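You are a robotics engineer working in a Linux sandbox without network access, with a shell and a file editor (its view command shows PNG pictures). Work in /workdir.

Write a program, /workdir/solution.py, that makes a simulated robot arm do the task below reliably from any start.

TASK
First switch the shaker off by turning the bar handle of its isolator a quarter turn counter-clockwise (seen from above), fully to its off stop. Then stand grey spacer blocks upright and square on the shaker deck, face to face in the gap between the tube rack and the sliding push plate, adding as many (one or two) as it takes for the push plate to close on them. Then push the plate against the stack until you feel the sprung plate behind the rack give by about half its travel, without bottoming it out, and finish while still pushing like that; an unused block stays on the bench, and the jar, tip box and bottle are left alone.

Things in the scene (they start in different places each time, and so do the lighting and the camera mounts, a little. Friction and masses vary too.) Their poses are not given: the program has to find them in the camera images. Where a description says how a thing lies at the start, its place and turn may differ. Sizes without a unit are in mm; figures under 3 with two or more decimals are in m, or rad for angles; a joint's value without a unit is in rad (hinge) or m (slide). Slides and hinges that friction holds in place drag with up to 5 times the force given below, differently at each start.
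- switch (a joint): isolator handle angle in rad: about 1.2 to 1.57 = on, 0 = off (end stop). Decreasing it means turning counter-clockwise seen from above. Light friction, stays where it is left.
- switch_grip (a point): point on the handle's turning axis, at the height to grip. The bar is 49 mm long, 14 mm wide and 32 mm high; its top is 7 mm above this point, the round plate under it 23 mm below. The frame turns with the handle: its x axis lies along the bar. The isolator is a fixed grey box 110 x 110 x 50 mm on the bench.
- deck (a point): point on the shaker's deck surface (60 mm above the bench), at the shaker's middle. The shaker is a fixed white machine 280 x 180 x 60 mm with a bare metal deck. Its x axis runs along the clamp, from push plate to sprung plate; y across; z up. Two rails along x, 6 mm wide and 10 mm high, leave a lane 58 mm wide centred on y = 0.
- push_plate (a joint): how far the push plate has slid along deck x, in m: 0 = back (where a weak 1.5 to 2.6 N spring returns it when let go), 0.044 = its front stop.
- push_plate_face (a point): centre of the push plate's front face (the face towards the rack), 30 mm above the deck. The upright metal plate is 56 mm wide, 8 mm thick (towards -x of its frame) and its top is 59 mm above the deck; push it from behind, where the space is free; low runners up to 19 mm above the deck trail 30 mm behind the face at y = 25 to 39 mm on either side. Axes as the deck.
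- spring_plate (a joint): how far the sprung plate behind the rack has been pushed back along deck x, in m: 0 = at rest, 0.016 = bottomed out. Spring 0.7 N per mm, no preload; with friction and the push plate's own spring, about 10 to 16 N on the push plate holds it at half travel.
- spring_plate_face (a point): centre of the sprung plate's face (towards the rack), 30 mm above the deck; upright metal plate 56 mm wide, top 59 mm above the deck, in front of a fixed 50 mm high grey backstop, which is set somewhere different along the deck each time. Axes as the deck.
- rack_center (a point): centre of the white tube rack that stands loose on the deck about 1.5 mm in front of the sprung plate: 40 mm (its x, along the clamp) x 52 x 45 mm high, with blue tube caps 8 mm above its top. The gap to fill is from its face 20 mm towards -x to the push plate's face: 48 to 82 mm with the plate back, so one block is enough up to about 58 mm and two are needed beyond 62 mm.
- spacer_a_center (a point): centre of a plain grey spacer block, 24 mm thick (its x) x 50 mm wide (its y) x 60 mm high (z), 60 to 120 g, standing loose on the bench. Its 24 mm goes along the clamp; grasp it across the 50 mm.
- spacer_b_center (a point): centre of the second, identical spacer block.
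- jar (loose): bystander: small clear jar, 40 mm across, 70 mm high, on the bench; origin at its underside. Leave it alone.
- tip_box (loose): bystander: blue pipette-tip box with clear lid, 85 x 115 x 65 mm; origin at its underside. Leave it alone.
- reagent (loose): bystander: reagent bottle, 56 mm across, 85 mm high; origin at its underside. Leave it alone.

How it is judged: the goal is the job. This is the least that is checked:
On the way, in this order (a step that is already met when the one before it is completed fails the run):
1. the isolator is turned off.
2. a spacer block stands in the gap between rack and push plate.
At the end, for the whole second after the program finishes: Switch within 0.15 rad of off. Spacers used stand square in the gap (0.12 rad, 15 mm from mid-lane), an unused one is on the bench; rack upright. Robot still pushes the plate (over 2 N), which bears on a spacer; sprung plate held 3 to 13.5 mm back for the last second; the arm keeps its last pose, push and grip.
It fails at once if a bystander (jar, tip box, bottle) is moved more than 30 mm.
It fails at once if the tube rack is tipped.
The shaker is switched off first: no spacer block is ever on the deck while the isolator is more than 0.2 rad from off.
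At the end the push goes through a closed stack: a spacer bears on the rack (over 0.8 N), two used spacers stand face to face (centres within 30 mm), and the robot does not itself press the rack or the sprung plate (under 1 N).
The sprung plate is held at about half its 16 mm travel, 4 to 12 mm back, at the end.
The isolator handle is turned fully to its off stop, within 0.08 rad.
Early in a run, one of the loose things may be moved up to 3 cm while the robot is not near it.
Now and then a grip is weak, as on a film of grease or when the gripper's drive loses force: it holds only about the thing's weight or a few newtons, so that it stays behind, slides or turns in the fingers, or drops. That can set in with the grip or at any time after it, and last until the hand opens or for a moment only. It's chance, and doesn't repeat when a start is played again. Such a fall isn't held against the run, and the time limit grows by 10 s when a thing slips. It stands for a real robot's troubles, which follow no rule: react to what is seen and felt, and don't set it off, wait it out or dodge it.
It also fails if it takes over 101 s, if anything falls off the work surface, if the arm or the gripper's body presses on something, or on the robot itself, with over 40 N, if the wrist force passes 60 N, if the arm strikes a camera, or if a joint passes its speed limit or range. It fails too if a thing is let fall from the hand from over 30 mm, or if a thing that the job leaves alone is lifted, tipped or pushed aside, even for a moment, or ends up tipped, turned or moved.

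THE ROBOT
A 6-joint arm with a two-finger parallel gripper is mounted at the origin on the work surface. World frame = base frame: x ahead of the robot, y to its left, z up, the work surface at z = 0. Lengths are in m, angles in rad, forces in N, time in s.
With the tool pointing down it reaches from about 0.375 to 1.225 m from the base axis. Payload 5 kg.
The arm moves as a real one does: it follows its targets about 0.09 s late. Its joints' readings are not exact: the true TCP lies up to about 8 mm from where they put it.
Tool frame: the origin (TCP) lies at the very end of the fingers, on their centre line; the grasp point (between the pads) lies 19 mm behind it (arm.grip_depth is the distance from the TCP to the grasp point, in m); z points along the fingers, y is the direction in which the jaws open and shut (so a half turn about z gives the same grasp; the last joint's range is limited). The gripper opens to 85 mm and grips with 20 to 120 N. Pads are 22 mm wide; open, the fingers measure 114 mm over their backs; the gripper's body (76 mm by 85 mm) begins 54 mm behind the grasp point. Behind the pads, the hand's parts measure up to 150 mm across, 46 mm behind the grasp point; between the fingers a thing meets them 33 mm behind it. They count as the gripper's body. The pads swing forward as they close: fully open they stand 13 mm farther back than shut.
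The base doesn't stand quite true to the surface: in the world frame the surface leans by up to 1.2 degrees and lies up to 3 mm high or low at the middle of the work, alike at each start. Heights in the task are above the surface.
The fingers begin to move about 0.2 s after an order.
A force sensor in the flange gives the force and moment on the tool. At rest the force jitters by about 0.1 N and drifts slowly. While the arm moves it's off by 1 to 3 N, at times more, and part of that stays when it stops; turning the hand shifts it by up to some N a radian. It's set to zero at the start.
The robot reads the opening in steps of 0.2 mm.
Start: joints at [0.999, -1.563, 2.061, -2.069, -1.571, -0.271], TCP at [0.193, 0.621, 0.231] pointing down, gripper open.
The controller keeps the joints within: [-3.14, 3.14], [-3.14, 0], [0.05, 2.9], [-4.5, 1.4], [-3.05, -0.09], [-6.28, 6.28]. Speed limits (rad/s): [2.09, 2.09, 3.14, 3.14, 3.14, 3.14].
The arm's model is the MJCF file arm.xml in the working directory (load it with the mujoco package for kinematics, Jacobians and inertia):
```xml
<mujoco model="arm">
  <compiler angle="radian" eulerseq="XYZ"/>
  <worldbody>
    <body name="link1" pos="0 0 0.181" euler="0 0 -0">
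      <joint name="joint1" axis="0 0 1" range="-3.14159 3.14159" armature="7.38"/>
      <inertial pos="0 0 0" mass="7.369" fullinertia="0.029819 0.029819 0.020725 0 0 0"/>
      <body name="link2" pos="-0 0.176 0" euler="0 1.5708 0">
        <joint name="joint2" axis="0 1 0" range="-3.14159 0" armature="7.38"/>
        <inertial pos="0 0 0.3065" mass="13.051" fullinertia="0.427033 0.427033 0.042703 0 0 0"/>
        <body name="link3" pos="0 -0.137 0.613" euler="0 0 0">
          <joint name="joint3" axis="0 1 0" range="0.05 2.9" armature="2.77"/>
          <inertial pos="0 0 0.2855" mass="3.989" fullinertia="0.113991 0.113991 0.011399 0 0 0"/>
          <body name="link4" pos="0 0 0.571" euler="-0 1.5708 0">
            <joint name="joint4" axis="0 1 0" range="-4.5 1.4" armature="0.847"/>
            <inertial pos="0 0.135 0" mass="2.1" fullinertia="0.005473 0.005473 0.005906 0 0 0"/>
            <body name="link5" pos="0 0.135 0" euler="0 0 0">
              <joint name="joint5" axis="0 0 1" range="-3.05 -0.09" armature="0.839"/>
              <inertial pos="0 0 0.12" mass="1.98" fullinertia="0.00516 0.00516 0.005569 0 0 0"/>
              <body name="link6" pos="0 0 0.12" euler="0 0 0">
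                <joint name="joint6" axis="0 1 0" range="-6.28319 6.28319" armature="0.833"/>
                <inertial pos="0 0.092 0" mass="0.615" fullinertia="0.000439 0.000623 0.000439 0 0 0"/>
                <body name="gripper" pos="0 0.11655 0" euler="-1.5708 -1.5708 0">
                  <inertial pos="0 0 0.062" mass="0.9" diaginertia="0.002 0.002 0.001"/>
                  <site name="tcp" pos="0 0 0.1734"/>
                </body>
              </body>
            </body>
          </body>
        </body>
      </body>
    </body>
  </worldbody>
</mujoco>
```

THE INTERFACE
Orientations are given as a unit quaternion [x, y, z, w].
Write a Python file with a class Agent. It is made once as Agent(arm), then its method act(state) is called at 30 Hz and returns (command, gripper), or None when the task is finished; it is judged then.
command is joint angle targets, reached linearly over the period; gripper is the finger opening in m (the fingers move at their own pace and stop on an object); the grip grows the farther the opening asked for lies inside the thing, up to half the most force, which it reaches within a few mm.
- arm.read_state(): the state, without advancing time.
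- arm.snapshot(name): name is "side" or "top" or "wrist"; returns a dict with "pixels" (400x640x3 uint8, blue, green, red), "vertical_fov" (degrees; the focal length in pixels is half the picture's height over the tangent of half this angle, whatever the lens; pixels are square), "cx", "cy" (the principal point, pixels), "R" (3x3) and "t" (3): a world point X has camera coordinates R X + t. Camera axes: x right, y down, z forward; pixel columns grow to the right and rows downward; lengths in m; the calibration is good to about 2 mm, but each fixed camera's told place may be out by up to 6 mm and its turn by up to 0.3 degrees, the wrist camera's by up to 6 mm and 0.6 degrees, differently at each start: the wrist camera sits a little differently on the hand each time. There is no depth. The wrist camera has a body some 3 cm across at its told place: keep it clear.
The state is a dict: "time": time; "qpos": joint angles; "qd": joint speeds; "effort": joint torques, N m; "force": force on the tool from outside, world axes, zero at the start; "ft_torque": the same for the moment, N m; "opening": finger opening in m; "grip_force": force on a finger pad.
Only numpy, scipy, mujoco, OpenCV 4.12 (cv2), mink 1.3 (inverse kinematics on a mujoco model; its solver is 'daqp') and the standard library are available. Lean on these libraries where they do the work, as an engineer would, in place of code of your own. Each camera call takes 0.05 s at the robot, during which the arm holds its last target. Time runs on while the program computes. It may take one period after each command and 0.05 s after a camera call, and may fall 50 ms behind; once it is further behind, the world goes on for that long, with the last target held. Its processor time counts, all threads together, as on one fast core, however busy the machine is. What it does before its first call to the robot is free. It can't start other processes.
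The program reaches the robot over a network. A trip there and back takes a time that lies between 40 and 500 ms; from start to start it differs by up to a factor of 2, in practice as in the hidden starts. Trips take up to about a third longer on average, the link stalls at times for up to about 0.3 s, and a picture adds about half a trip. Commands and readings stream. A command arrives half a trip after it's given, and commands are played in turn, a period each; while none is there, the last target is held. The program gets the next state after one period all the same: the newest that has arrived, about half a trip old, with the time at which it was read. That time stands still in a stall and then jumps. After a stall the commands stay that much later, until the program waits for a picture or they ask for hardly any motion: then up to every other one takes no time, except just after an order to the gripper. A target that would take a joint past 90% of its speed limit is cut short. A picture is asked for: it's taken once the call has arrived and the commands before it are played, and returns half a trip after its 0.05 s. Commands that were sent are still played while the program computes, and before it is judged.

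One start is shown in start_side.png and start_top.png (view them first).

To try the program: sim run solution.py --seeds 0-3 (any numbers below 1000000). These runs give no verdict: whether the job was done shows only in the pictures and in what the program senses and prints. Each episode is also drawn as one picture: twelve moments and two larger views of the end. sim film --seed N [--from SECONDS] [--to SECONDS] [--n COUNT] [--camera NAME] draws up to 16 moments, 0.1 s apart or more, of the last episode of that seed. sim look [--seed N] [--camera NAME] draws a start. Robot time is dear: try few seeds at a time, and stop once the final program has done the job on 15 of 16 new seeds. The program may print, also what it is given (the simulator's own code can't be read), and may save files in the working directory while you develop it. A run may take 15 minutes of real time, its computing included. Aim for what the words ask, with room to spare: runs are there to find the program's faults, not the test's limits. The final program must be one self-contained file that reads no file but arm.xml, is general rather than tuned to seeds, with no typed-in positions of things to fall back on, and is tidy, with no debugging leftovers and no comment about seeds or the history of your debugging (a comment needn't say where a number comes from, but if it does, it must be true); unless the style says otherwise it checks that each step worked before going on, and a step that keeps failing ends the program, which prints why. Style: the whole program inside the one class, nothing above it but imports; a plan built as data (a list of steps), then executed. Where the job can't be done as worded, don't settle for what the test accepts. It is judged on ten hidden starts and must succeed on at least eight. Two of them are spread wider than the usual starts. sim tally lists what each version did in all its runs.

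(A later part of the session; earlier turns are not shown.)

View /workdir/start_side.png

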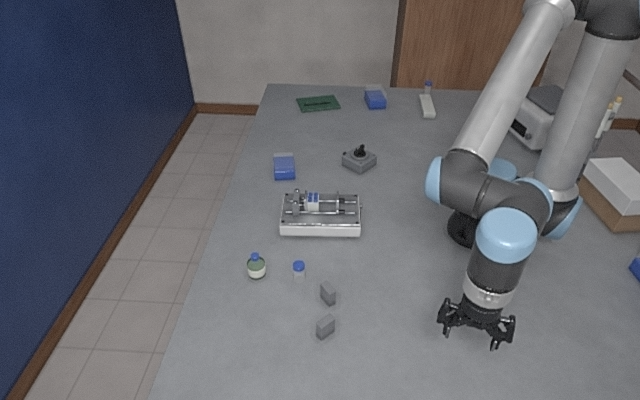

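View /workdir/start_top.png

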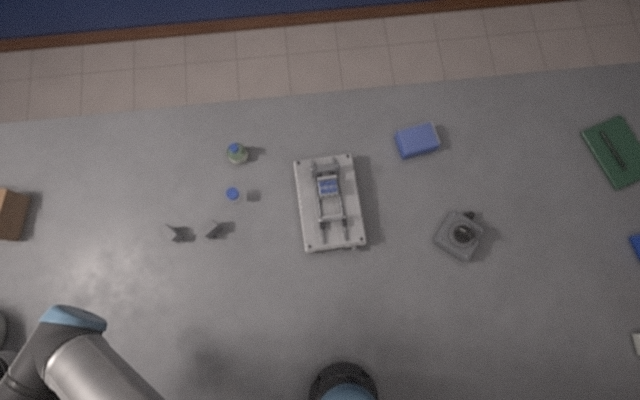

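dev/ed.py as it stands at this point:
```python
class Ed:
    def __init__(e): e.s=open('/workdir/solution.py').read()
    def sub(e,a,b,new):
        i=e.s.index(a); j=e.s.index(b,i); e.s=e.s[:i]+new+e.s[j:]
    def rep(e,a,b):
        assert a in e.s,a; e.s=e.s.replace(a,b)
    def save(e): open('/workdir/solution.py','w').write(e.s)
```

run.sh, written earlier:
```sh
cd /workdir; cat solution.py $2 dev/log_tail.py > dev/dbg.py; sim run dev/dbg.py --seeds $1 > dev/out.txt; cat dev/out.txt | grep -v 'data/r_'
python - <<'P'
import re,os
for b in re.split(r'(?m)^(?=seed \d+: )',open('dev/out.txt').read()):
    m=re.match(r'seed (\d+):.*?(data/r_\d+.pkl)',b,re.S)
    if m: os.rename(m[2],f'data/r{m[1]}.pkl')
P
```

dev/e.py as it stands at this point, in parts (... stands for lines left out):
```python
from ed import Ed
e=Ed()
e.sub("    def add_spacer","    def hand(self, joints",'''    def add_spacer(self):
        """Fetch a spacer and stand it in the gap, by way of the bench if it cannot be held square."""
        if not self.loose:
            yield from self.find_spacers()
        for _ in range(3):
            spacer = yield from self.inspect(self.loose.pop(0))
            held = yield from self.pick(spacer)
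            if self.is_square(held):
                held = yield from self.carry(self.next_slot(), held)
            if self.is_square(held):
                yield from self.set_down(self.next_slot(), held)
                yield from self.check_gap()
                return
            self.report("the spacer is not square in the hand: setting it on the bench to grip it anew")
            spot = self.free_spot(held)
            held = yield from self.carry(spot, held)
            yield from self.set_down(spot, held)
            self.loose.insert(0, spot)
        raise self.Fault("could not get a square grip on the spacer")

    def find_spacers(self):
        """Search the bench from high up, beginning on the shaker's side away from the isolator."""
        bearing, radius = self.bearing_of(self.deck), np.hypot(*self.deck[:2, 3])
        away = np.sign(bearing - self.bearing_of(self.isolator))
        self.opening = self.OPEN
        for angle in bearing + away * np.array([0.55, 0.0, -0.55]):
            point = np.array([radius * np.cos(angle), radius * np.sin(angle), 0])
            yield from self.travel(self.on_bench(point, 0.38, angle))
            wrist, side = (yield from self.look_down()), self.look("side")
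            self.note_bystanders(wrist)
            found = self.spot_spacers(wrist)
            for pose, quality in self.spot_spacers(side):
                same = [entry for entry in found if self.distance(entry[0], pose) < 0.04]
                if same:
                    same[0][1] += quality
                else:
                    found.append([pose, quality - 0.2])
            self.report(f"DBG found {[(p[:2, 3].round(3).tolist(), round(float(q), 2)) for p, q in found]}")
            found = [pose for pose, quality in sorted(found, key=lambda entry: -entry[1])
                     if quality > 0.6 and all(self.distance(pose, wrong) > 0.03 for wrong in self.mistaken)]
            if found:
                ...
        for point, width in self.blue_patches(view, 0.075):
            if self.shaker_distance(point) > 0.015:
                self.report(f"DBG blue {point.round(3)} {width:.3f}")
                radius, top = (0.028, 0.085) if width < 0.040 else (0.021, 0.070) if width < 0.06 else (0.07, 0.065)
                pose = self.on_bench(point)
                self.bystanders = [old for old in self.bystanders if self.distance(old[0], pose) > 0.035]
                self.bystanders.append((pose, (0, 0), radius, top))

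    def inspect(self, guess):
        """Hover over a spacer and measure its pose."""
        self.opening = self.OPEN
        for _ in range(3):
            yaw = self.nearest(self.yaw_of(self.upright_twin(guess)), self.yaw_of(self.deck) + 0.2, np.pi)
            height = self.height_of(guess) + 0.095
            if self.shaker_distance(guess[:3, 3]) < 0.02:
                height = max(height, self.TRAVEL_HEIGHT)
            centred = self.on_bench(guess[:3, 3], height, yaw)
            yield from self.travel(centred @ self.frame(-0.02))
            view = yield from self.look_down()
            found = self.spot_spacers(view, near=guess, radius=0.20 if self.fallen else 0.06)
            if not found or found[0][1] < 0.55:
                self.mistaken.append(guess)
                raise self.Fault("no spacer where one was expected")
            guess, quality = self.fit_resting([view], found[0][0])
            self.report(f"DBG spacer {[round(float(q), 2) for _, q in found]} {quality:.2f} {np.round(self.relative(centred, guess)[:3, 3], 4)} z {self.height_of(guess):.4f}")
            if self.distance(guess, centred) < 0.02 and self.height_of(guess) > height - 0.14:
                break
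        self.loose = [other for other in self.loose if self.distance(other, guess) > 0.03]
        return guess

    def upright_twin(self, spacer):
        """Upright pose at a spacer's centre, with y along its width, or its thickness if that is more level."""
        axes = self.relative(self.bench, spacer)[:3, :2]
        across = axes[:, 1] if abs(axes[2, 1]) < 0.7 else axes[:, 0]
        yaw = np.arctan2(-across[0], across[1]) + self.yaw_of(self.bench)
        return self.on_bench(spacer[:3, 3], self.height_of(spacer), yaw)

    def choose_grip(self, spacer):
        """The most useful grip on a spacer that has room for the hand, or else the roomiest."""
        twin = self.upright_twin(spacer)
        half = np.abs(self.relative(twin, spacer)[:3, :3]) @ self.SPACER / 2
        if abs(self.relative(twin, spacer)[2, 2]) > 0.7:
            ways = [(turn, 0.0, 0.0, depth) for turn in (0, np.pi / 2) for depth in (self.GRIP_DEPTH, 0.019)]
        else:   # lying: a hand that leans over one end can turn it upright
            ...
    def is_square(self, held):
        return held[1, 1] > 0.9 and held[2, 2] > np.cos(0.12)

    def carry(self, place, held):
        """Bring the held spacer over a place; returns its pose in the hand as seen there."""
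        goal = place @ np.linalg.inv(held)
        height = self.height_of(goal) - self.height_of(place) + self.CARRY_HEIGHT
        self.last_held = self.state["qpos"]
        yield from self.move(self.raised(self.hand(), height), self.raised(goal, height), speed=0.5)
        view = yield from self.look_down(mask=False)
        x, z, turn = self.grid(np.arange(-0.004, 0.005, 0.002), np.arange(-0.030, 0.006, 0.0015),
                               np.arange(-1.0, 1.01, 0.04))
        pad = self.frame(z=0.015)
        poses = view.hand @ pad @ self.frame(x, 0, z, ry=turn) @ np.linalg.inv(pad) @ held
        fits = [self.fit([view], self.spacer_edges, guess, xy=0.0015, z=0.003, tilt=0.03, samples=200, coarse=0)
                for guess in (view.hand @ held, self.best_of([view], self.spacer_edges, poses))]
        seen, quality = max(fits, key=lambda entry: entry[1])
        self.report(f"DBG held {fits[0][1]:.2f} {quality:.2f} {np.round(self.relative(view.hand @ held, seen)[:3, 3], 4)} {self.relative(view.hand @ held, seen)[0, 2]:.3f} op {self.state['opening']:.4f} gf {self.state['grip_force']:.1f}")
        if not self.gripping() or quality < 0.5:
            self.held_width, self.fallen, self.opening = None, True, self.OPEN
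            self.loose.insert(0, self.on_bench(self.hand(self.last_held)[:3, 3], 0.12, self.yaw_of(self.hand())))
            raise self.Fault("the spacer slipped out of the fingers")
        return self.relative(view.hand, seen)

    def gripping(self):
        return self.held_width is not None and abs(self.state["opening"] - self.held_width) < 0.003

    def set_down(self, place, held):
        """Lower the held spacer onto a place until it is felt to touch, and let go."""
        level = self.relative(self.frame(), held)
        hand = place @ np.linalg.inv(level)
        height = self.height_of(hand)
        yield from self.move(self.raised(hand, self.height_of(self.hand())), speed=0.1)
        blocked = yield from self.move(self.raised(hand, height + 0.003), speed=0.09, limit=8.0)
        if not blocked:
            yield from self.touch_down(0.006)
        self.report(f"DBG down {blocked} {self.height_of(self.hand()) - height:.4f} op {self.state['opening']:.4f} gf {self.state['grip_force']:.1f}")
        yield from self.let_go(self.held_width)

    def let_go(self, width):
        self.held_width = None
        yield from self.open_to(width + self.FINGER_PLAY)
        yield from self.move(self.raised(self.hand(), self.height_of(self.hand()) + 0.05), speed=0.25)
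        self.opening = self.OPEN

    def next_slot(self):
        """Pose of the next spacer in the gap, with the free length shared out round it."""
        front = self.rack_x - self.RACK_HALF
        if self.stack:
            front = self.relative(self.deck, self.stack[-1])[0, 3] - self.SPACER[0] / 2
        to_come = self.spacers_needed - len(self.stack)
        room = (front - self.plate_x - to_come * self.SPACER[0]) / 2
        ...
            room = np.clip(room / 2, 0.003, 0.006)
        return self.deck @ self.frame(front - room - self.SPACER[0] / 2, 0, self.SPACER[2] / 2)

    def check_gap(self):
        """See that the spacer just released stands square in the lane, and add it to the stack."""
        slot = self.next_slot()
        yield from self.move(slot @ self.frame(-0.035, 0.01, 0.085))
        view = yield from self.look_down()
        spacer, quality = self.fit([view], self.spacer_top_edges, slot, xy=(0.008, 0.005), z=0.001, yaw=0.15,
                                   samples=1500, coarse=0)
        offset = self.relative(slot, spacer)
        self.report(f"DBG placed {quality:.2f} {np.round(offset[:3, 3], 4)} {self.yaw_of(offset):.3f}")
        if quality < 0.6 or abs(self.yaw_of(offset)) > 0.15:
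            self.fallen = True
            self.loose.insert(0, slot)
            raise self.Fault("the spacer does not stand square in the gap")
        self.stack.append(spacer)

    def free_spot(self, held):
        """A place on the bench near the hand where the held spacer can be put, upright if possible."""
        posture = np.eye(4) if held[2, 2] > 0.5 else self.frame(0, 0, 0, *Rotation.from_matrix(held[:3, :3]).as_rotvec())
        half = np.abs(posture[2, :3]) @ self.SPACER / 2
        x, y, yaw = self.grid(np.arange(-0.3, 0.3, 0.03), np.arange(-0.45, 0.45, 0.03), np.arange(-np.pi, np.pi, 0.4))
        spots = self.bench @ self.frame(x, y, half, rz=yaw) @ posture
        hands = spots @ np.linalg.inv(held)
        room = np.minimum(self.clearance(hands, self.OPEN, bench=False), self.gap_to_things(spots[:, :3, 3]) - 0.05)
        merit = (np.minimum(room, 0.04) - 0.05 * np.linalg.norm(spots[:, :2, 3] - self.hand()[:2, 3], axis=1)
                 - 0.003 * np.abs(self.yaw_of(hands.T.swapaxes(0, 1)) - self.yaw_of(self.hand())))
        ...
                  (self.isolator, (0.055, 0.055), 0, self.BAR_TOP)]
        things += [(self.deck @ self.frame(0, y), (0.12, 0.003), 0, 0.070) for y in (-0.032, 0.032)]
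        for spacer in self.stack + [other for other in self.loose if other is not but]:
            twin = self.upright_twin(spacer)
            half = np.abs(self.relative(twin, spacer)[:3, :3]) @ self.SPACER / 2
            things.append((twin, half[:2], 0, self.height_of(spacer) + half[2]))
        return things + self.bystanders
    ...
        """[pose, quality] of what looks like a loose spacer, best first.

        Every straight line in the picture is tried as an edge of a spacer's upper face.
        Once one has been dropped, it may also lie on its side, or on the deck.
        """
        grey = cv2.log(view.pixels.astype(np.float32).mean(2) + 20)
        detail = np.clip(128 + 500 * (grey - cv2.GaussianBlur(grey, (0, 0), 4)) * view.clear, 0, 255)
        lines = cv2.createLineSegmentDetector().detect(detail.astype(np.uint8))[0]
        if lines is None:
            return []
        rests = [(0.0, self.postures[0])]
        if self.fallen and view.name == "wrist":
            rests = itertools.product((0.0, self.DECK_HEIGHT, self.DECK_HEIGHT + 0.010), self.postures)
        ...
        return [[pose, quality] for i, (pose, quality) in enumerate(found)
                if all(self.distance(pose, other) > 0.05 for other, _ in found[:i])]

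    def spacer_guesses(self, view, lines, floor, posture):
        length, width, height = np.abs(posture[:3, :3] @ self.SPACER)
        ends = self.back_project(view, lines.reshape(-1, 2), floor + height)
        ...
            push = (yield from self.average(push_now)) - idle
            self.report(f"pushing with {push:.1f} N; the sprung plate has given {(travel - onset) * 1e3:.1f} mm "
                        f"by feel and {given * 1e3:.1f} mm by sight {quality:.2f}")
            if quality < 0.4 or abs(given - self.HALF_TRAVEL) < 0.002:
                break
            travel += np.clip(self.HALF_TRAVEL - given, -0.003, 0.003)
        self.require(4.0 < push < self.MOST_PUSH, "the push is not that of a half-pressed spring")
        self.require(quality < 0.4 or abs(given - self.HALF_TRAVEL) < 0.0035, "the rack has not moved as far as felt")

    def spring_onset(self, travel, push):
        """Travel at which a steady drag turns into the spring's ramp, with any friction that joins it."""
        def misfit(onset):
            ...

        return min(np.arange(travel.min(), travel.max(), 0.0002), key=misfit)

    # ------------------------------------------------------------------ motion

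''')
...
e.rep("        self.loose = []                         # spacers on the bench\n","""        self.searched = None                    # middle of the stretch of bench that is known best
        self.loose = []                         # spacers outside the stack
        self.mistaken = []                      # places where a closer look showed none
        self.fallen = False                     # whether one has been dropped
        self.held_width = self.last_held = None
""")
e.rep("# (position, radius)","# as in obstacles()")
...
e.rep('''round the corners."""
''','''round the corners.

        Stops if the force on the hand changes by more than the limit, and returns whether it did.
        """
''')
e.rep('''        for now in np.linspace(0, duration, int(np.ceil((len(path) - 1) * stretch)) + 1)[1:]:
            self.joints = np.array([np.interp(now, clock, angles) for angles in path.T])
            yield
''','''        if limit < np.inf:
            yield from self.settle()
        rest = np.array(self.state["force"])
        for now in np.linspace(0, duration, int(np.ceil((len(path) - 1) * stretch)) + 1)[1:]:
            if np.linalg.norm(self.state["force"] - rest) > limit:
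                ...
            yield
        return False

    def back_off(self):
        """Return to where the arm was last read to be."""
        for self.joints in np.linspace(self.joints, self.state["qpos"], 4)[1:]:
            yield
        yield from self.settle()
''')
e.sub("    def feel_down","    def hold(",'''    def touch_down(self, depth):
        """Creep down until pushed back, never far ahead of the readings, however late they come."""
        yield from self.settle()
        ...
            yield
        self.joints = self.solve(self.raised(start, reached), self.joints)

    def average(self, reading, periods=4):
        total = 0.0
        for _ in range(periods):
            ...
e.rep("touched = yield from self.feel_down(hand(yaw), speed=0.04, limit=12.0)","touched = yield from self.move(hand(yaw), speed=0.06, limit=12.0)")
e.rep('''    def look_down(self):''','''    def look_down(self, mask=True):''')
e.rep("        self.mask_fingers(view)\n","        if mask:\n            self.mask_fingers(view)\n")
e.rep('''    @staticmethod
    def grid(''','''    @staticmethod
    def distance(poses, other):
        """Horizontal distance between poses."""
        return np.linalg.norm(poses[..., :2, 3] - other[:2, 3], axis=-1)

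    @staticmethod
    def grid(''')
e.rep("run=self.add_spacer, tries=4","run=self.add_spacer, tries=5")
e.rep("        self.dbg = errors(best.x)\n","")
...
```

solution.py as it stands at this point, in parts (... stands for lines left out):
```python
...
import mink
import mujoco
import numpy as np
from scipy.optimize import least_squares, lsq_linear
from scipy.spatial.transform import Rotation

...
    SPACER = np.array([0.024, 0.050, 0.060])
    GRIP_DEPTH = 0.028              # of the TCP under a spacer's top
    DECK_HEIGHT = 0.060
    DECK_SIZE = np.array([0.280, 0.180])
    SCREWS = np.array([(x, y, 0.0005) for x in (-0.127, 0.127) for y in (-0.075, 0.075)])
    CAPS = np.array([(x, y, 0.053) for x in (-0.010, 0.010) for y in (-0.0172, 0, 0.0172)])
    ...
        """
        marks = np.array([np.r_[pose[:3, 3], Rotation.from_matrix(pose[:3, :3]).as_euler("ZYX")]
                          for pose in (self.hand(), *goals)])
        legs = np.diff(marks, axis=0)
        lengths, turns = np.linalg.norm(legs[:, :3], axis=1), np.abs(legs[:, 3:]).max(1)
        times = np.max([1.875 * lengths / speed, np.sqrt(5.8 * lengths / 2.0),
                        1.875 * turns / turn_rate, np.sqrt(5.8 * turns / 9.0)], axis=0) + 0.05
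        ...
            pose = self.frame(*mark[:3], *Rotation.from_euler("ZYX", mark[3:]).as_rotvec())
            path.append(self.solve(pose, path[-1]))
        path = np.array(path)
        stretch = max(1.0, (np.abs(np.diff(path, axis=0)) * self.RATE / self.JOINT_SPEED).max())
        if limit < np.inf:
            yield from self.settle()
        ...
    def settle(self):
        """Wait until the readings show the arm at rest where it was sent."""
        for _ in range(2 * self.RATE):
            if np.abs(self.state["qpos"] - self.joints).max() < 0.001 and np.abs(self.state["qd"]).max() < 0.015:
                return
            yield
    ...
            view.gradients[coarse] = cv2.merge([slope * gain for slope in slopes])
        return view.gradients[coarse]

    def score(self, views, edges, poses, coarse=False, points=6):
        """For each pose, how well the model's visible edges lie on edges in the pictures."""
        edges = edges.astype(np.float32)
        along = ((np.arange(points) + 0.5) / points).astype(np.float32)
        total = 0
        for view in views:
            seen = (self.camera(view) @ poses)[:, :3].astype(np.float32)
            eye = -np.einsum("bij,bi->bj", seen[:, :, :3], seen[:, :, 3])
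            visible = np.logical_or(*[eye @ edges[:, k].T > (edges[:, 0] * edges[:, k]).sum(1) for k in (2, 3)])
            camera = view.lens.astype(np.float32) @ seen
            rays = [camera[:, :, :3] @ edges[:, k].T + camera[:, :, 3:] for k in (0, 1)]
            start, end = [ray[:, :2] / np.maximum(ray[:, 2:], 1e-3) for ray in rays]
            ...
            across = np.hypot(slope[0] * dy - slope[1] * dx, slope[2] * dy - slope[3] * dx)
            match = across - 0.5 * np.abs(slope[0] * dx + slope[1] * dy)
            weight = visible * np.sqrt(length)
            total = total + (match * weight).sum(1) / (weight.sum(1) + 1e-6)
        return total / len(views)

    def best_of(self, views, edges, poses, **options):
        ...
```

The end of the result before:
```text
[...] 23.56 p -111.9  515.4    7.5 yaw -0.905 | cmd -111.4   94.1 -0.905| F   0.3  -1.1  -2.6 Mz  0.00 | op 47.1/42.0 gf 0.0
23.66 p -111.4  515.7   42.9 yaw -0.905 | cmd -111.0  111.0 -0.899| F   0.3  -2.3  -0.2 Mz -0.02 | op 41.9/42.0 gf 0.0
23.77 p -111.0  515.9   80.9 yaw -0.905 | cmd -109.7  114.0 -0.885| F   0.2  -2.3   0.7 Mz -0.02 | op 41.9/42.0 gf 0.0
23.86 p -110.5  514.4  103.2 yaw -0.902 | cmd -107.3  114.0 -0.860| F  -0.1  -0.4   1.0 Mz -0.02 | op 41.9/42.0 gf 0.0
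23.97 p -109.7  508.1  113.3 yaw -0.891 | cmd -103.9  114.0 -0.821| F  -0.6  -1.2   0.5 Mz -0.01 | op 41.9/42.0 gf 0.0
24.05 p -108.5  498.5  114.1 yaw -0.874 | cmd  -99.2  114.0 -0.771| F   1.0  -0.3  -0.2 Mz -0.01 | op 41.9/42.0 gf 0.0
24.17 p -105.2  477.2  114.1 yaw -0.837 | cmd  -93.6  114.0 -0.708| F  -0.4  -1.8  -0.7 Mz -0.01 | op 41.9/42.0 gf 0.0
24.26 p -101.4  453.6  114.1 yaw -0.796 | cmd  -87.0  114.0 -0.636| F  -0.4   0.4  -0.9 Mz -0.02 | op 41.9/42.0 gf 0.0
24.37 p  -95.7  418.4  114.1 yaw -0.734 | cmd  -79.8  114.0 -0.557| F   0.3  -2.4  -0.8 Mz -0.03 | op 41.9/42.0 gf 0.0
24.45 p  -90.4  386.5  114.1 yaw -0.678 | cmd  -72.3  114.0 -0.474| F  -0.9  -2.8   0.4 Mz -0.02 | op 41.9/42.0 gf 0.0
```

```bash
cd /workdir; cat > dev/e.py <<'E'
from ed import Ed
e=Ed()
e.rep("self.joints).max() < 0.001 and","self.joints).max() < 0.003 and")
e.sub("    def score(self","        edges = edges.astype",'''    def score(self, views, edges, poses, coarse=False, points=6, summed=False):
        """For each pose, how well the model's visible edges lie on edges in the pictures.

        The mean match is about 1 for a good fit. Summed over the edges instead, it also
        favours the poses that explain more of the picture.
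        """
''')
e.sub("            visible = np.logical_or","            camera = view.lens",'''            facing = np.maximum(*[eye @ edges[:, k].T - (edges[:, 0] * edges[:, k]).sum(1) for k in (2, 3)])
            visible = np.clip(facing / (0.05 * np.linalg.norm(eye, axis=1, keepdims=True)), 0, 1)
''')
e.rep("            total = total + (match * weight).sum(1) / (weight.sum(1) + 1e-6)\n","""            if summed:
                total = total + ((match - 0.3) * weight).sum(1)
            else:
                total = total + (match * weight).sum(1) / (weight.sum(1) + 1e-6)
""")
e.sub("    def add_spacer","    def find_spacers",'''    def add_spacer(self):
        """Fetch a spacer and stand it in the gap, by way of the bench if it cannot be held square."""
        if not self.loose:
            yield from self.find_spacers()
        for _ in range(3):
            spacer = yield from self.inspect(self.loose.pop(0))
            held = yield from self.pick(spacer)
            if self.is_square(held):
                held = yield from self.carry(self.next_slot(), held)
            if held is not None and not self.is_square(held):
                self.report("the spacer is not square in the hand: putting it on the bench to grip it anew")
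                spot = self.free_spot(held)
                held = yield from self.carry(spot, held)
                if held is not None:
                    yield from self.set_down(spot, held)
                    self.expect_spacer(spot)
                    continue
            if held is None:
                lost = self.hand(self.last_held)
                if self.distance(lost, self.next_slot()) > 0.015:
                    stayed = self.distance(lost, spacer) < 0.015 and self.height_of(lost) < 0.1
                    self.expect_spacer(spacer if stayed else self.raised(lost, self.TRAVEL_HEIGHT))
                    raise self.Fault("the spacer slipped out of the fingers")
                self.report("the spacer slipped out of the fingers over the gap")
            else:
                yield from self.set_down(self.next_slot(), held)
            yield from self.check_gap()
            return
        raise self.Fault("could not get a square grip on the spacer")

    def expect_spacer(self, pose):
        """Note a spacer that was let go here, or fell from here, and may now rest on any face."""
        floors = [0.0]
        if self.shaker_distance(pose[:3, 3]) < 0.06 and self.height_of(pose) > self.DECK_HEIGHT:
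            floors += [self.DECK_HEIGHT, self.DECK_HEIGHT + self.RAIL_HEIGHT]
        self.rests = list(itertools.product(floors, self.postures))
        self.loose.insert(0, pose)

''')
e.sub("    def inspect","    def upright_twin",'''    def inspect(self, guess):
        """Hover over a spacer and measure its pose."""
        self.opening = self.OPEN
        for _ in range(3):
            yaw = self.nearest(self.yaw_of(self.upright_twin(guess)), self.yaw_of(self.deck) + 0.2, np.pi)
            height = self.height_of(guess) + 0.095
            if self.shaker_distance(guess[:3, 3]) < 0.03:
                height = max(height, self.TRAVEL_HEIGHT)
            centred = self.on_bench(guess[:3, 3], height, yaw)
            yield from self.travel(centred @ self.frame(-0.02 if height < 0.2 else -0.05))
            view = yield from self.look_down()
            found = [entry for entry in self.spot_spacers(view, guess, radius=0.07 if height < 0.2 else 0.22)
                     if entry[1] > 0.55]
            if not found:
                self.mistaken.append(guess)
                raise self.Fault("no spacer where one was expected")
            fresh = [entry for entry in found if all(self.distance(entry[0], other) > 0.03 for other in self.loose)]
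            guess = (fresh or found)[0][0]
            self.report(f"DBG spacer {[round(float(q), 2) for _, q in found]} {np.round(self.relative(centred, guess)[:2, 3], 4)} z {self.height_of(guess):.4f}")
            if self.distance(guess, centred) < 0.02 and height - self.height_of(guess) < 0.15:
                break
        self.loose = [other for other in self.loose if self.distance(other, guess) > 0.03]
        return guess

''')
e.sub("    def carry","    def let_go",'''    def carry(self, place, held):
        """Bring the held spacer over a place; returns its pose in the hand as seen there, or None if lost."""
        goal = place @ np.linalg.inv(held)
        height = self.height_of(goal) - self.height_of(place) + self.CARRY_HEIGHT
        yield from self.move(self.raised(self.hand(), height), self.raised(goal, height), speed=0.5)
        if self.gripping():
            view = yield from self.look_down(mask=False)
        if self.gripping():
            return self.sight_held(view, held)
        self.held_width, self.opening = None, self.OPEN
        return None

    def sight_held(self, view, held):
        """Pose of the spacer in the hand, in which it may have slid down or turned about the jaws' axis."""
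        x, z, turn = self.grid(np.arange(-0.006, 0.007, 0.002), np.arange(-0.030, 0.006, 0.0015),
                               np.arange(-1.0, 1.01, 0.04))
        pad = self.frame(z=0.015)
        poses = view.hand @ pad @ self.frame(x, 0, z, ry=turn) @ np.linalg.inv(pad) @ held
        guesses = view.hand @ held, self.best_of([view], self.spacer_edges, poses, summed=True)
        kept, slid = [self.fit([view], self.spacer_edges, guess, xy=0.0015, z=0.003, tilt=0.03, samples=200,
                               coarse=0)[0] for guess in guesses]
        evidence = self.score([view], self.spacer_edges, np.array([kept, slid]), summed=True)
        seen = self.relative(view.hand, slid if evidence[1] > 1.15 * evidence[0] else kept)
        change = self.relative(held, seen)
        self.report(f"DBG held {evidence.round()} {change[:3, 3].round(4)} {change[0, 2]:.3f} op {self.state['opening']:.4f} gf {self.state['grip_force']:.1f}")
        if np.linalg.norm(change[:3, 3]) < 0.005 and change[2, 2] > np.cos(0.05):
            return self.frame(*(seen - held)[:3, 3] / 2) @ held     # as likely an error of sight as a slip
        return seen

    def gripping(self):
        return self.held_width is not None and abs(self.state["opening"] - self.held_width) < 0.003

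    def set_down(self, place, held):
        """Lower the held spacer onto a place until it is felt to touch, and let go."""
        hand = place @ np.linalg.inv(held)
        down = self.height_of(hand)
        top = self.height_of(place) + np.abs(self.relative(self.bench, place)[2, :3]) @ self.SPACER / 2
        yield from self.move(self.raised(hand, self.height_of(self.hand())), speed=0.1)
        # Should the spacer have dropped, the fingertips meet its top here, so they pass it slowly.
        stopped = yield from self.move(self.raised(hand, max(top, down + 0.004)), speed=0.12, limit=8.0)
        stopped = stopped or (yield from self.creep_down(max(top - 0.007, down + 0.004), lead=0.0018))
        stopped = stopped or (yield from self.move(self.raised(hand, down + 0.004), speed=0.05, limit=8.0))
        stopped = stopped or (yield from self.creep_down(down - 0.008, lead=0.0012))
        self.report(f"DBG down {stopped} {self.height_of(self.hand()) - down:.4f} op {self.state['opening']:.4f} gf {self.state['grip_force']:.1f}")
        yield from self.let_go(self.held_width)

''')
e.sub("    def check_gap","    def free_spot",'''    def check_gap(self):
        """See that the spacer just released stands square in the lane, and add it to the stack."""
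        slot = self.next_slot()
        yield from self.move(slot @ self.frame(-0.035, 0.01, 0.085))
        view = yield from self.look_down()
        places = self.grid(np.arange(-0.02, 0.02, 0.001), np.arange(-0.005, 0.0051, 0.001), 0, 0, 0,
                           np.arange(-0.15, 0.151, 0.03))
        poses = slot @ self.frame(*places)
        poses = poses[self.gap_to_things(poses[:, :3, 3]) > self.SPACER[0] / 2 - 0.004]
        spacer, quality = self.fit([view], self.spacer_top_edges, self.best_of([view], self.spacer_top_edges, poses),
                                   xy=0.001, z=0.001, yaw=0.03, samples=100, coarse=0)
        x = self.relative(self.deck, spacer)[0, 3]
        offset = self.relative(slot, spacer)
        self.report(f"DBG placed {quality:.2f} {np.round(offset[:3, 3], 4)} {self.yaw_of(offset):.3f}")
        square = quality > 0.7 and abs(self.yaw_of(offset)) < 0.12
        last = len(self.stack) + 1 == self.spacers_needed
        if not (square and (last or x - self.plate_x > 1.5 * self.SPACER[0] + 0.005)):
            self.expect_spacer(slot)
            raise self.Fault("the spacer does not stand where it should in the gap")
        self.stack.append(spacer)
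        self.rests = [(0.0, posture) for _, posture in self.rests[:len(self.postures)]]

''')
e.sub("        rests = [(0.0, self.postures[0])]","    def spacer_guesses",'''        poses = np.concatenate([self.spacer_guesses(view, lines, *rest) for rest in self.rests])
        if near is not None:
            poses = poses[self.distance(poses, near) < radius]
        if not len(poses):
            return []
        scores = self.score([view], self.spacer_edges, poses, summed=True)
        fits = []
        while len(fits) < 4 + len(self.rests) and scores.max() > 0:
            best = poses[scores.argmax()]
            scores[np.linalg.norm(poses[:, :3, 3] - best[:3, 3], axis=1) < 0.006] = 0
            if self.height_of(best) < self.DECK_HEIGHT or self.is_plain(view, best):
                fits.append(self.fit_resting([view], best))
        fits.sort(key=lambda entry: -self.score([view], self.spacer_edges, entry[0][None], summed=True)[0])
        found = [[pose, quality] for i, (pose, quality) in enumerate(fits)
                 if all(self.distance(pose, other) > 0.05 for other, _ in fits[:i])]
        return sorted(found, key=lambda entry: -entry[1])

    def is_plain(self, view, spacer):
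        """Whether a spacer's upper face would be an even grey there, darker than the bare deck."""
        def shades(pose, half):
            x, y = self.grid(np.linspace(-1, 1, 12) * half[0], np.linspace(-1, 1, 12) * half[1])
            cols, rows = self.project(view, self.apply(pose, np.c_[x, y, 0 * x + half[2]])).astype(np.float32).T
            return cv2.remap(view.pixels, cols[None], rows[None], cv2.INTER_LINEAR)[0].mean(1)

        twin = self.upright_twin(spacer)
        face, deck = shades(twin, self.half_sizes(spacer) * (0.8, 0.8, 1)), shades(self.deck, (0.12, 0.08, 0))
        low, middle, high = np.percentile(face, (5, 50, 95))
        return high - low < 0.35 * middle and middle < 0.85 * np.percentile(deck, 75)

''')
e.rep("        Once one has been dropped, it may also lie on its side, or on the deck.\n","")
e.rep('''    def choose_grip(self''','''    def half_sizes(self, spacer):
        """Half the extent of a spacer along the axes of its upright twin."""
        return np.abs(self.relative(self.upright_twin(spacer), spacer)[:3, :3]) @ self.SPACER / 2

    def choose_grip(self''')
e.rep("""        twin = self.upright_twin(spacer)
        half = np.abs(self.relative(twin, spacer)[:3, :3]) @ self.SPACER / 2
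""","""        twin, half = self.upright_twin(spacer), self.half_sizes(spacer)
""")
e.rep("""            twin = self.upright_twin(spacer)
            half = np.abs(self.relative(twin, spacer)[:3, :3]) @ self.SPACER / 2
            things.append((twin,""","""            half = self.half_sizes(spacer)
            things.append((self.upright_twin(spacer),""")
e.rep("np.abs(self.relative(self.bench, place)[2, :3]) @ self.SPACER / 2","self.half_sizes(place)[2]")
e.rep("        self.fallen = False                     # whether one has been dropped\n","        self.rests = [(0.0, self.postures[0])]  # (floor height, posture) that one may have\n")
e.rep("    DECK_SIZE =","    RAIL_HEIGHT = 0.010\n    DECK_SIZE =")
e.rep("(0.028, 0.085) if width < 0.040","(0.028, 0.085) if width < 0.034")
e.sub("    def touch_down","    def average",'''    def creep_down(self, lowest, lead):
        """Creep down to a height, never more than the lead ahead of the readings, however late they come.

        Returns whether the hand was pushed back or lost its load first.
        """
        yield from self.settle()
        rest = yield from self.average(lambda: self.state["force"][2])
        start = self.hand()
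        height = self.height_of(start)
        for _ in range(6 * self.RATE):
            reached = self.height_of(self.hand(self.state["qpos"]))
            if self.state["force"][2] - rest > 2.5 or not self.gripping():
                self.joints = self.solve(self.raised(start, reached), self.joints)
                return True
            if height <= lowest:
                break
            height = min(height, max(height - lead / 4, reached - lead))
            self.joints = self.solve(self.raised(start, height), self.joints)
            yield
        return False

''')
e.sub("        for now in np.linspace(0, duration","    def back_off",'''        now, pace, carrying = 0.0, 1.0, self.gripping()
        while now < duration and pace > 0:
            if np.linalg.norm(self.state["force"] - rest) > limit:
                yield from self.back_off()
                return True
            if pace < 1 or (carrying and not self.gripping()):
                pace = max(pace - 0.2, 0)
            now += pace / (stretch * self.RATE)
            self.joints = np.array([np.interp(now, clock, angles) for angles in path.T])
            yield
        return pace < 1

''')
e.rep("Stops if the force on the hand changes by more than the limit, and returns whether it did.","Stops if the force on the hand changes by more than the limit or the load is lost,\n        and returns whether it did.")
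e.rep("        legs = np.diff(marks, axis=0)\n","        marks[:, 3] = self.nearest(marks[:, 3], np.arctan2(marks[:, 1], marks[:, 0]), 2 * np.pi)\n        legs = np.diff(marks, axis=0)\n")
e.rep("stretch = max(1.0, (np.abs(np.diff(path, axis=0)) * self.RATE / self.JOINT_SPEED).max())","stretch = max(1.0, (np.abs(np.diff(path, axis=0)) / clock[1] / self.JOINT_SPEED).max())")
e.rep("            self.held_width = None\n" if False else "        self.held_width = None\n        yield from self.open_to(width + self.FINGER_PLAY)\n        yield from self.move(self.raised(self.hand(), self.height_of(self.hand()) + 0.05), speed=0.25)",
 "        self.held_width = None\n        yield from self.open_to(width + self.FINGER_PLAY)\n        yield from self.move(self.raised(self.hand(), self.height_of(self.hand()) + 0.055), speed=0.25)")
e.sub("    def spring_onset","    # ------------------------------------------------------------------ motion",'''    @staticmethod
    def spring_onset(travel, push):
        """Travel at which the push leaves the steady drag of the plate and spacers for good."""
        drag = np.median(push[travel < travel.min() + 0.004])
        return travel[np.flatnonzero(median_filter(push, 7) < drag + 1.2)[-1]]

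''')
e.rep("from scipy.optimize import least_squares, lsq_linear","from scipy.ndimage import median_filter\nfrom scipy.optimize import least_squares")
e.rep("abs(given - self.HALF_TRAVEL) < 0.002:","abs(given - self.HALF_TRAVEL) < 0.0015 or travel >= longest > travel + given - self.HALF_TRAVEL:")
e.save()
E
python dev/e.py; bash dev/run.sh 1,2,5,6 || true
```

```text
seed 1: ran (50.73 s, 1.01 s of it while the program computed)
  peaks (forces smoothed over 0.04 s; joint_speed as a share of its limit): {'wrist_N': 14.16, 'joint_speed': 0.73}
  printed:
    [  4.8 s] the gap is 59.5 mm and takes 2 spacer(s)
    [  4.8 s] survey the shaker: done
    [  9.7 s] DBG closed on 0.0130 46.1
    [ 14.4 s] the handle is -0.001 rad from off
    [ 14.4 s] switch the isolator off: done
    [ 16.7 s] DBG blue [0.716 0.318 0.081] 0.031
    [ 16.7 s] DBG blue [0.496 0.369 0.076] 0.037
    [ 16.7 s] DBG blue [ 0.664 -0.179  0.083] 0.020
    [ 16.7 s] DBG found [([0.444, 0.299], 1.65), ([0.658, 0.242], 1.83)]
    [ 18.8 s] DBG spacer [0.8] [0.0004 0.0027] z 0.0294
    [ 18.8 s] DBG grip room 0.0221 width 0.05
    [ 21.4 s] DBG closed on 0.0489 64.1
    [ 23.4 s] DBG held [37. 45.] [-0.0037  0.0016 -0.0042] -0.007 op 0.0489 gf 63.6
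    [ 28.5 s] DBG down True -0.0042 op 0.0489 gf 64.5
    [ 30.2 s] DBG placed 1.04 [ 0.0018 -0.0025  0.0001] 0.007
    [ 30.2 s] stand the first spacer in the gap: done
    [ 31.7 s] DBG spacer [1.15] [-0.0007 -0.0009] z 0.0297
    [ 31.7 s] DBG grip room 0.0237 width 0.05
    [ 34.4 s] DBG closed on 0.0492 63.2
    [ 36.3 s] DBG held [46. 43.] [-0.0017  0.0008 -0.0021] -0.030 op 0.0492 gf 62.6
    [ 40.8 s] DBG down True -0.0020 op 0.0492 gf 63.3
    [ 42.5 s] DBG placed 1.10 [ 0.0008  0.0004 -0.0014] -0.003
    [ 42.5 s] stand the second spacer in the gap: done
    [ 48.2 s] DBG closed 0.0130 onset 0.0132
    [ 49.4 s] pushing with 9.4 N; the sprung plate has given 8.0 mm by feel and 7.7 mm by sight 0.86
    [ 49.4 s] press the clamp: done
seed 2: ran (52.64 s, 1.05 s of it while the program computed)
  peaks (forces smoothed over 0.04 s; joint_speed as a share of its limit): {'wrist_N': 13.65, 'joint_speed': 0.74}
  printed:
    [  5.0 s] the gap is 68.4 mm and takes 2 spacer(s)
    [  5.0 s] survey the shaker: done
    [ 10.1 s] DBG closed on 0.0130 46.0
    [ 15.1 s] the handle is -0.008 rad from off
    [ 15.1 s] switch the isolator off: done
    [ 17.7 s] DBG blue [0.723 0.265 0.082] 0.030
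    [ 17.7 s] DBG blue [0.595 0.322 0.078] 0.037
    [ 17.7 s] DBG blue [ 0.631 -0.209  0.085] 0.078
    [ 17.7 s] DBG found [([0.535, 0.267], 1.99), ([0.443, 0.396], 1.86), ([0.607, 0.068], 0.52), ([0.414, -0.281], 0.7)]
    [ 19.4 s] DBG spacer [0.88] [-0.0001 -0.0001] z 0.0293
    [ 19.4 s] DBG grip room 0.0233 width 0.05
    [ 22.1 s] DBG closed on 0.0492 62.4
    [ 24.0 s] DBG held [39. 40.] [-0.0018 -0.0002 -0.0014] -0.003 op 0.0492 gf 61.9
    [ 28.8 s] DBG down True -0.0030 op 0.0492 gf 62.3
    [ 30.4 s] DBG placed 1.13 [0.0014 0.     0.001 ] 0.025
    [ 30.4 s] stand the first spacer in the gap: done
    [ 32.5 s] DBG spacer [0.85] [-0.0016  0.0012] z 0.0293
    [ 32.5 s] DBG grip room 0.0751 width 0.05
    [ 35.1 s] DBG closed on 0.0492 62.6
    [ 37.6 s] DBG held [47. 38.] [ 0.0013 -0.0008  0.0042] 0.021 op 0.0494 gf 39.2
    [ 42.1 s] DBG down True -0.0020 op 0.0494 gf 39.2
    [ 43.8 s] DBG placed 1.20 [0.0003 0.0001 0.0013] 0.007
    [ 43.8 s] stand the second spacer in the gap: done
    [ 50.4 s] DBG closed 0.0219 onset 0.0211
    [ 51.2 s] pushing with 9.1 N; the sprung plate has given 8.0 mm by feel and 7.3 mm by sight 0.93
    [ 51.2 s] press the clamp: done
seed 5: ran (41.24 s, 0.91 s of it while the program computed)
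  peaks (forces smoothed over 0.04 s; joint_speed as a share of its limit): {'wrist_N': 18.97, 'joint_speed': 0.74}
  printed:
    [  5.3 s] the gap is 50.3 mm and takes 1 spacer(s)
    [  5.3 s] survey the shaker: done
    [ 10.7 s] DBG closed on 0.0130 45.7
    [ 15.8 s] the handle is -0.003 rad from off
    [ 15.8 s] switch the isolator off: done
    [ 18.1 s] DBG blue [0.664 0.273 0.082] 0.029
    [ 18.1 s] DBG blue [0.474 0.415 0.076] 0.036
    [ 18.1 s] DBG blue [ 0.665 -0.19   0.085] 0.015
    [ 18.1 s] DBG found [([0.538, 0.242], 0.77), ([0.6, 0.309], 1.69)]
    [ 20.1 s] DBG spacer [0.8] [-0.0007 -0.0034] z 0.0295
    [ 20.1 s] DBG grip room 0.0199 width 0.05
    [ 23.0 s] DBG closed on 0.0489 63.9
    [ 24.7 s] DBG held [41. 42.] [-0.0007  0.0009 -0.0036] 0.005 op 0.0489 gf 63.4
    [ 29.7 s] DBG down True -0.0023 op 0.0489 gf 63.9
    [ 31.6 s] DBG placed 0.95 [ 0.0019 -0.0019 -0.0005] -0.002
    [ 31.6 s] stand the first spacer in the gap: done
    [ 38.7 s] DBG closed 0.0278 onset 0.0276
    [ 39.8 s] pushing with 9.6 N; the sprung plate has given 8.0 mm by feel and 7.1 mm by sight 0.90
    [ 39.8 s] press the clamp: done
seed 6: ran (56.63 s, 1.03 s of it while the program computed)
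  peaks (forces smoothed over 0.04 s; joint_speed as a share of its limit): {'wrist_N': 16.29, 'joint_speed': 0.72}
  printed:
    [  5.3 s] the gap is 82.5 mm and takes 2 spacer(s)
    [  5.3 s] survey the shaker: done
    [ 10.4 s] DBG closed on 0.0130 46.6
    [ 15.4 s] the handle is -0.003 rad from off
    [ 15.4 s] switch the isolator off: done
    [ 17.8 s] DBG blue [0.692 0.29  0.081] 0.029
    [ 17.8 s] DBG blue [0.58  0.285 0.079] 0.037
    [ 17.8 s] DBG blue [ 0.635 -0.208  0.084] 0.072
    [ 17.8 s] DBG found [([0.514, 0.447], 0.95), ([0.521, 0.161], 2.03), ([0.41, -0.886], 0.55), ([0.719, -0.284], 0.5)]
    [ 19.8 s] DBG spacer [0.85] [-0.0014 -0.0001] z 0.0296
    [ 19.8 s] DBG grip room 0.0347 width 0.05
    [ 22.8 s] DBG closed on 0.0489 62.8
    [ 25.0 s] DBG held [42. 39.] [-0.0014 -0.0003 -0.0005] -0.022 op 0.0489 gf 62.1
    [ 29.7 s] DBG down True -0.0012 op 0.0489 gf 62.7
    [ 31.5 s] DBG placed 1.08 [ 0.0031 -0.0005 -0.0002] -0.007
    [ 31.5 s] stand the first spacer in the gap: done
    [ 33.5 s] DBG spacer [0.98] [-0.0033  0.001 ] z 0.0293
    [ 33.5 s] DBG grip room 0.0845 width 0.05
    [ 36.2 s] DBG closed on 0.0492 63.7
    [ 38.9 s] DBG held [55. 56.] [-0.0021  0.0018 -0.0037] -0.033 op 0.0492 gf 63.1
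    [ 44.6 s] DBG down True -0.0050 op 0.0492 gf 63.8
    [ 46.4 s] DBG placed 1.28 [ 0.0032 -0.0014  0.0005] -0.009
    [ 46.4 s] stand the second spacer in the gap: done
    [ 54.1 s] DBG closed 0.0360 onset 0.0360
    [ 55.2 s] pushing with 9.0 N; the sprung plate has given 7.5 mm by feel and 6.9 mm by sight 0.85
    [ 55.2 s] press the clamp: done
seed 1 drawn, picture: /workdir/pics/film_20_1.png
seed 2 drawn, picture: /workdir/pics/film_20_2.png
seed 5 drawn, picture: /workdir/pics/film_20_5.png
seed 6 drawn, picture: /workdir/pics/film_20_6.png
4 run
```

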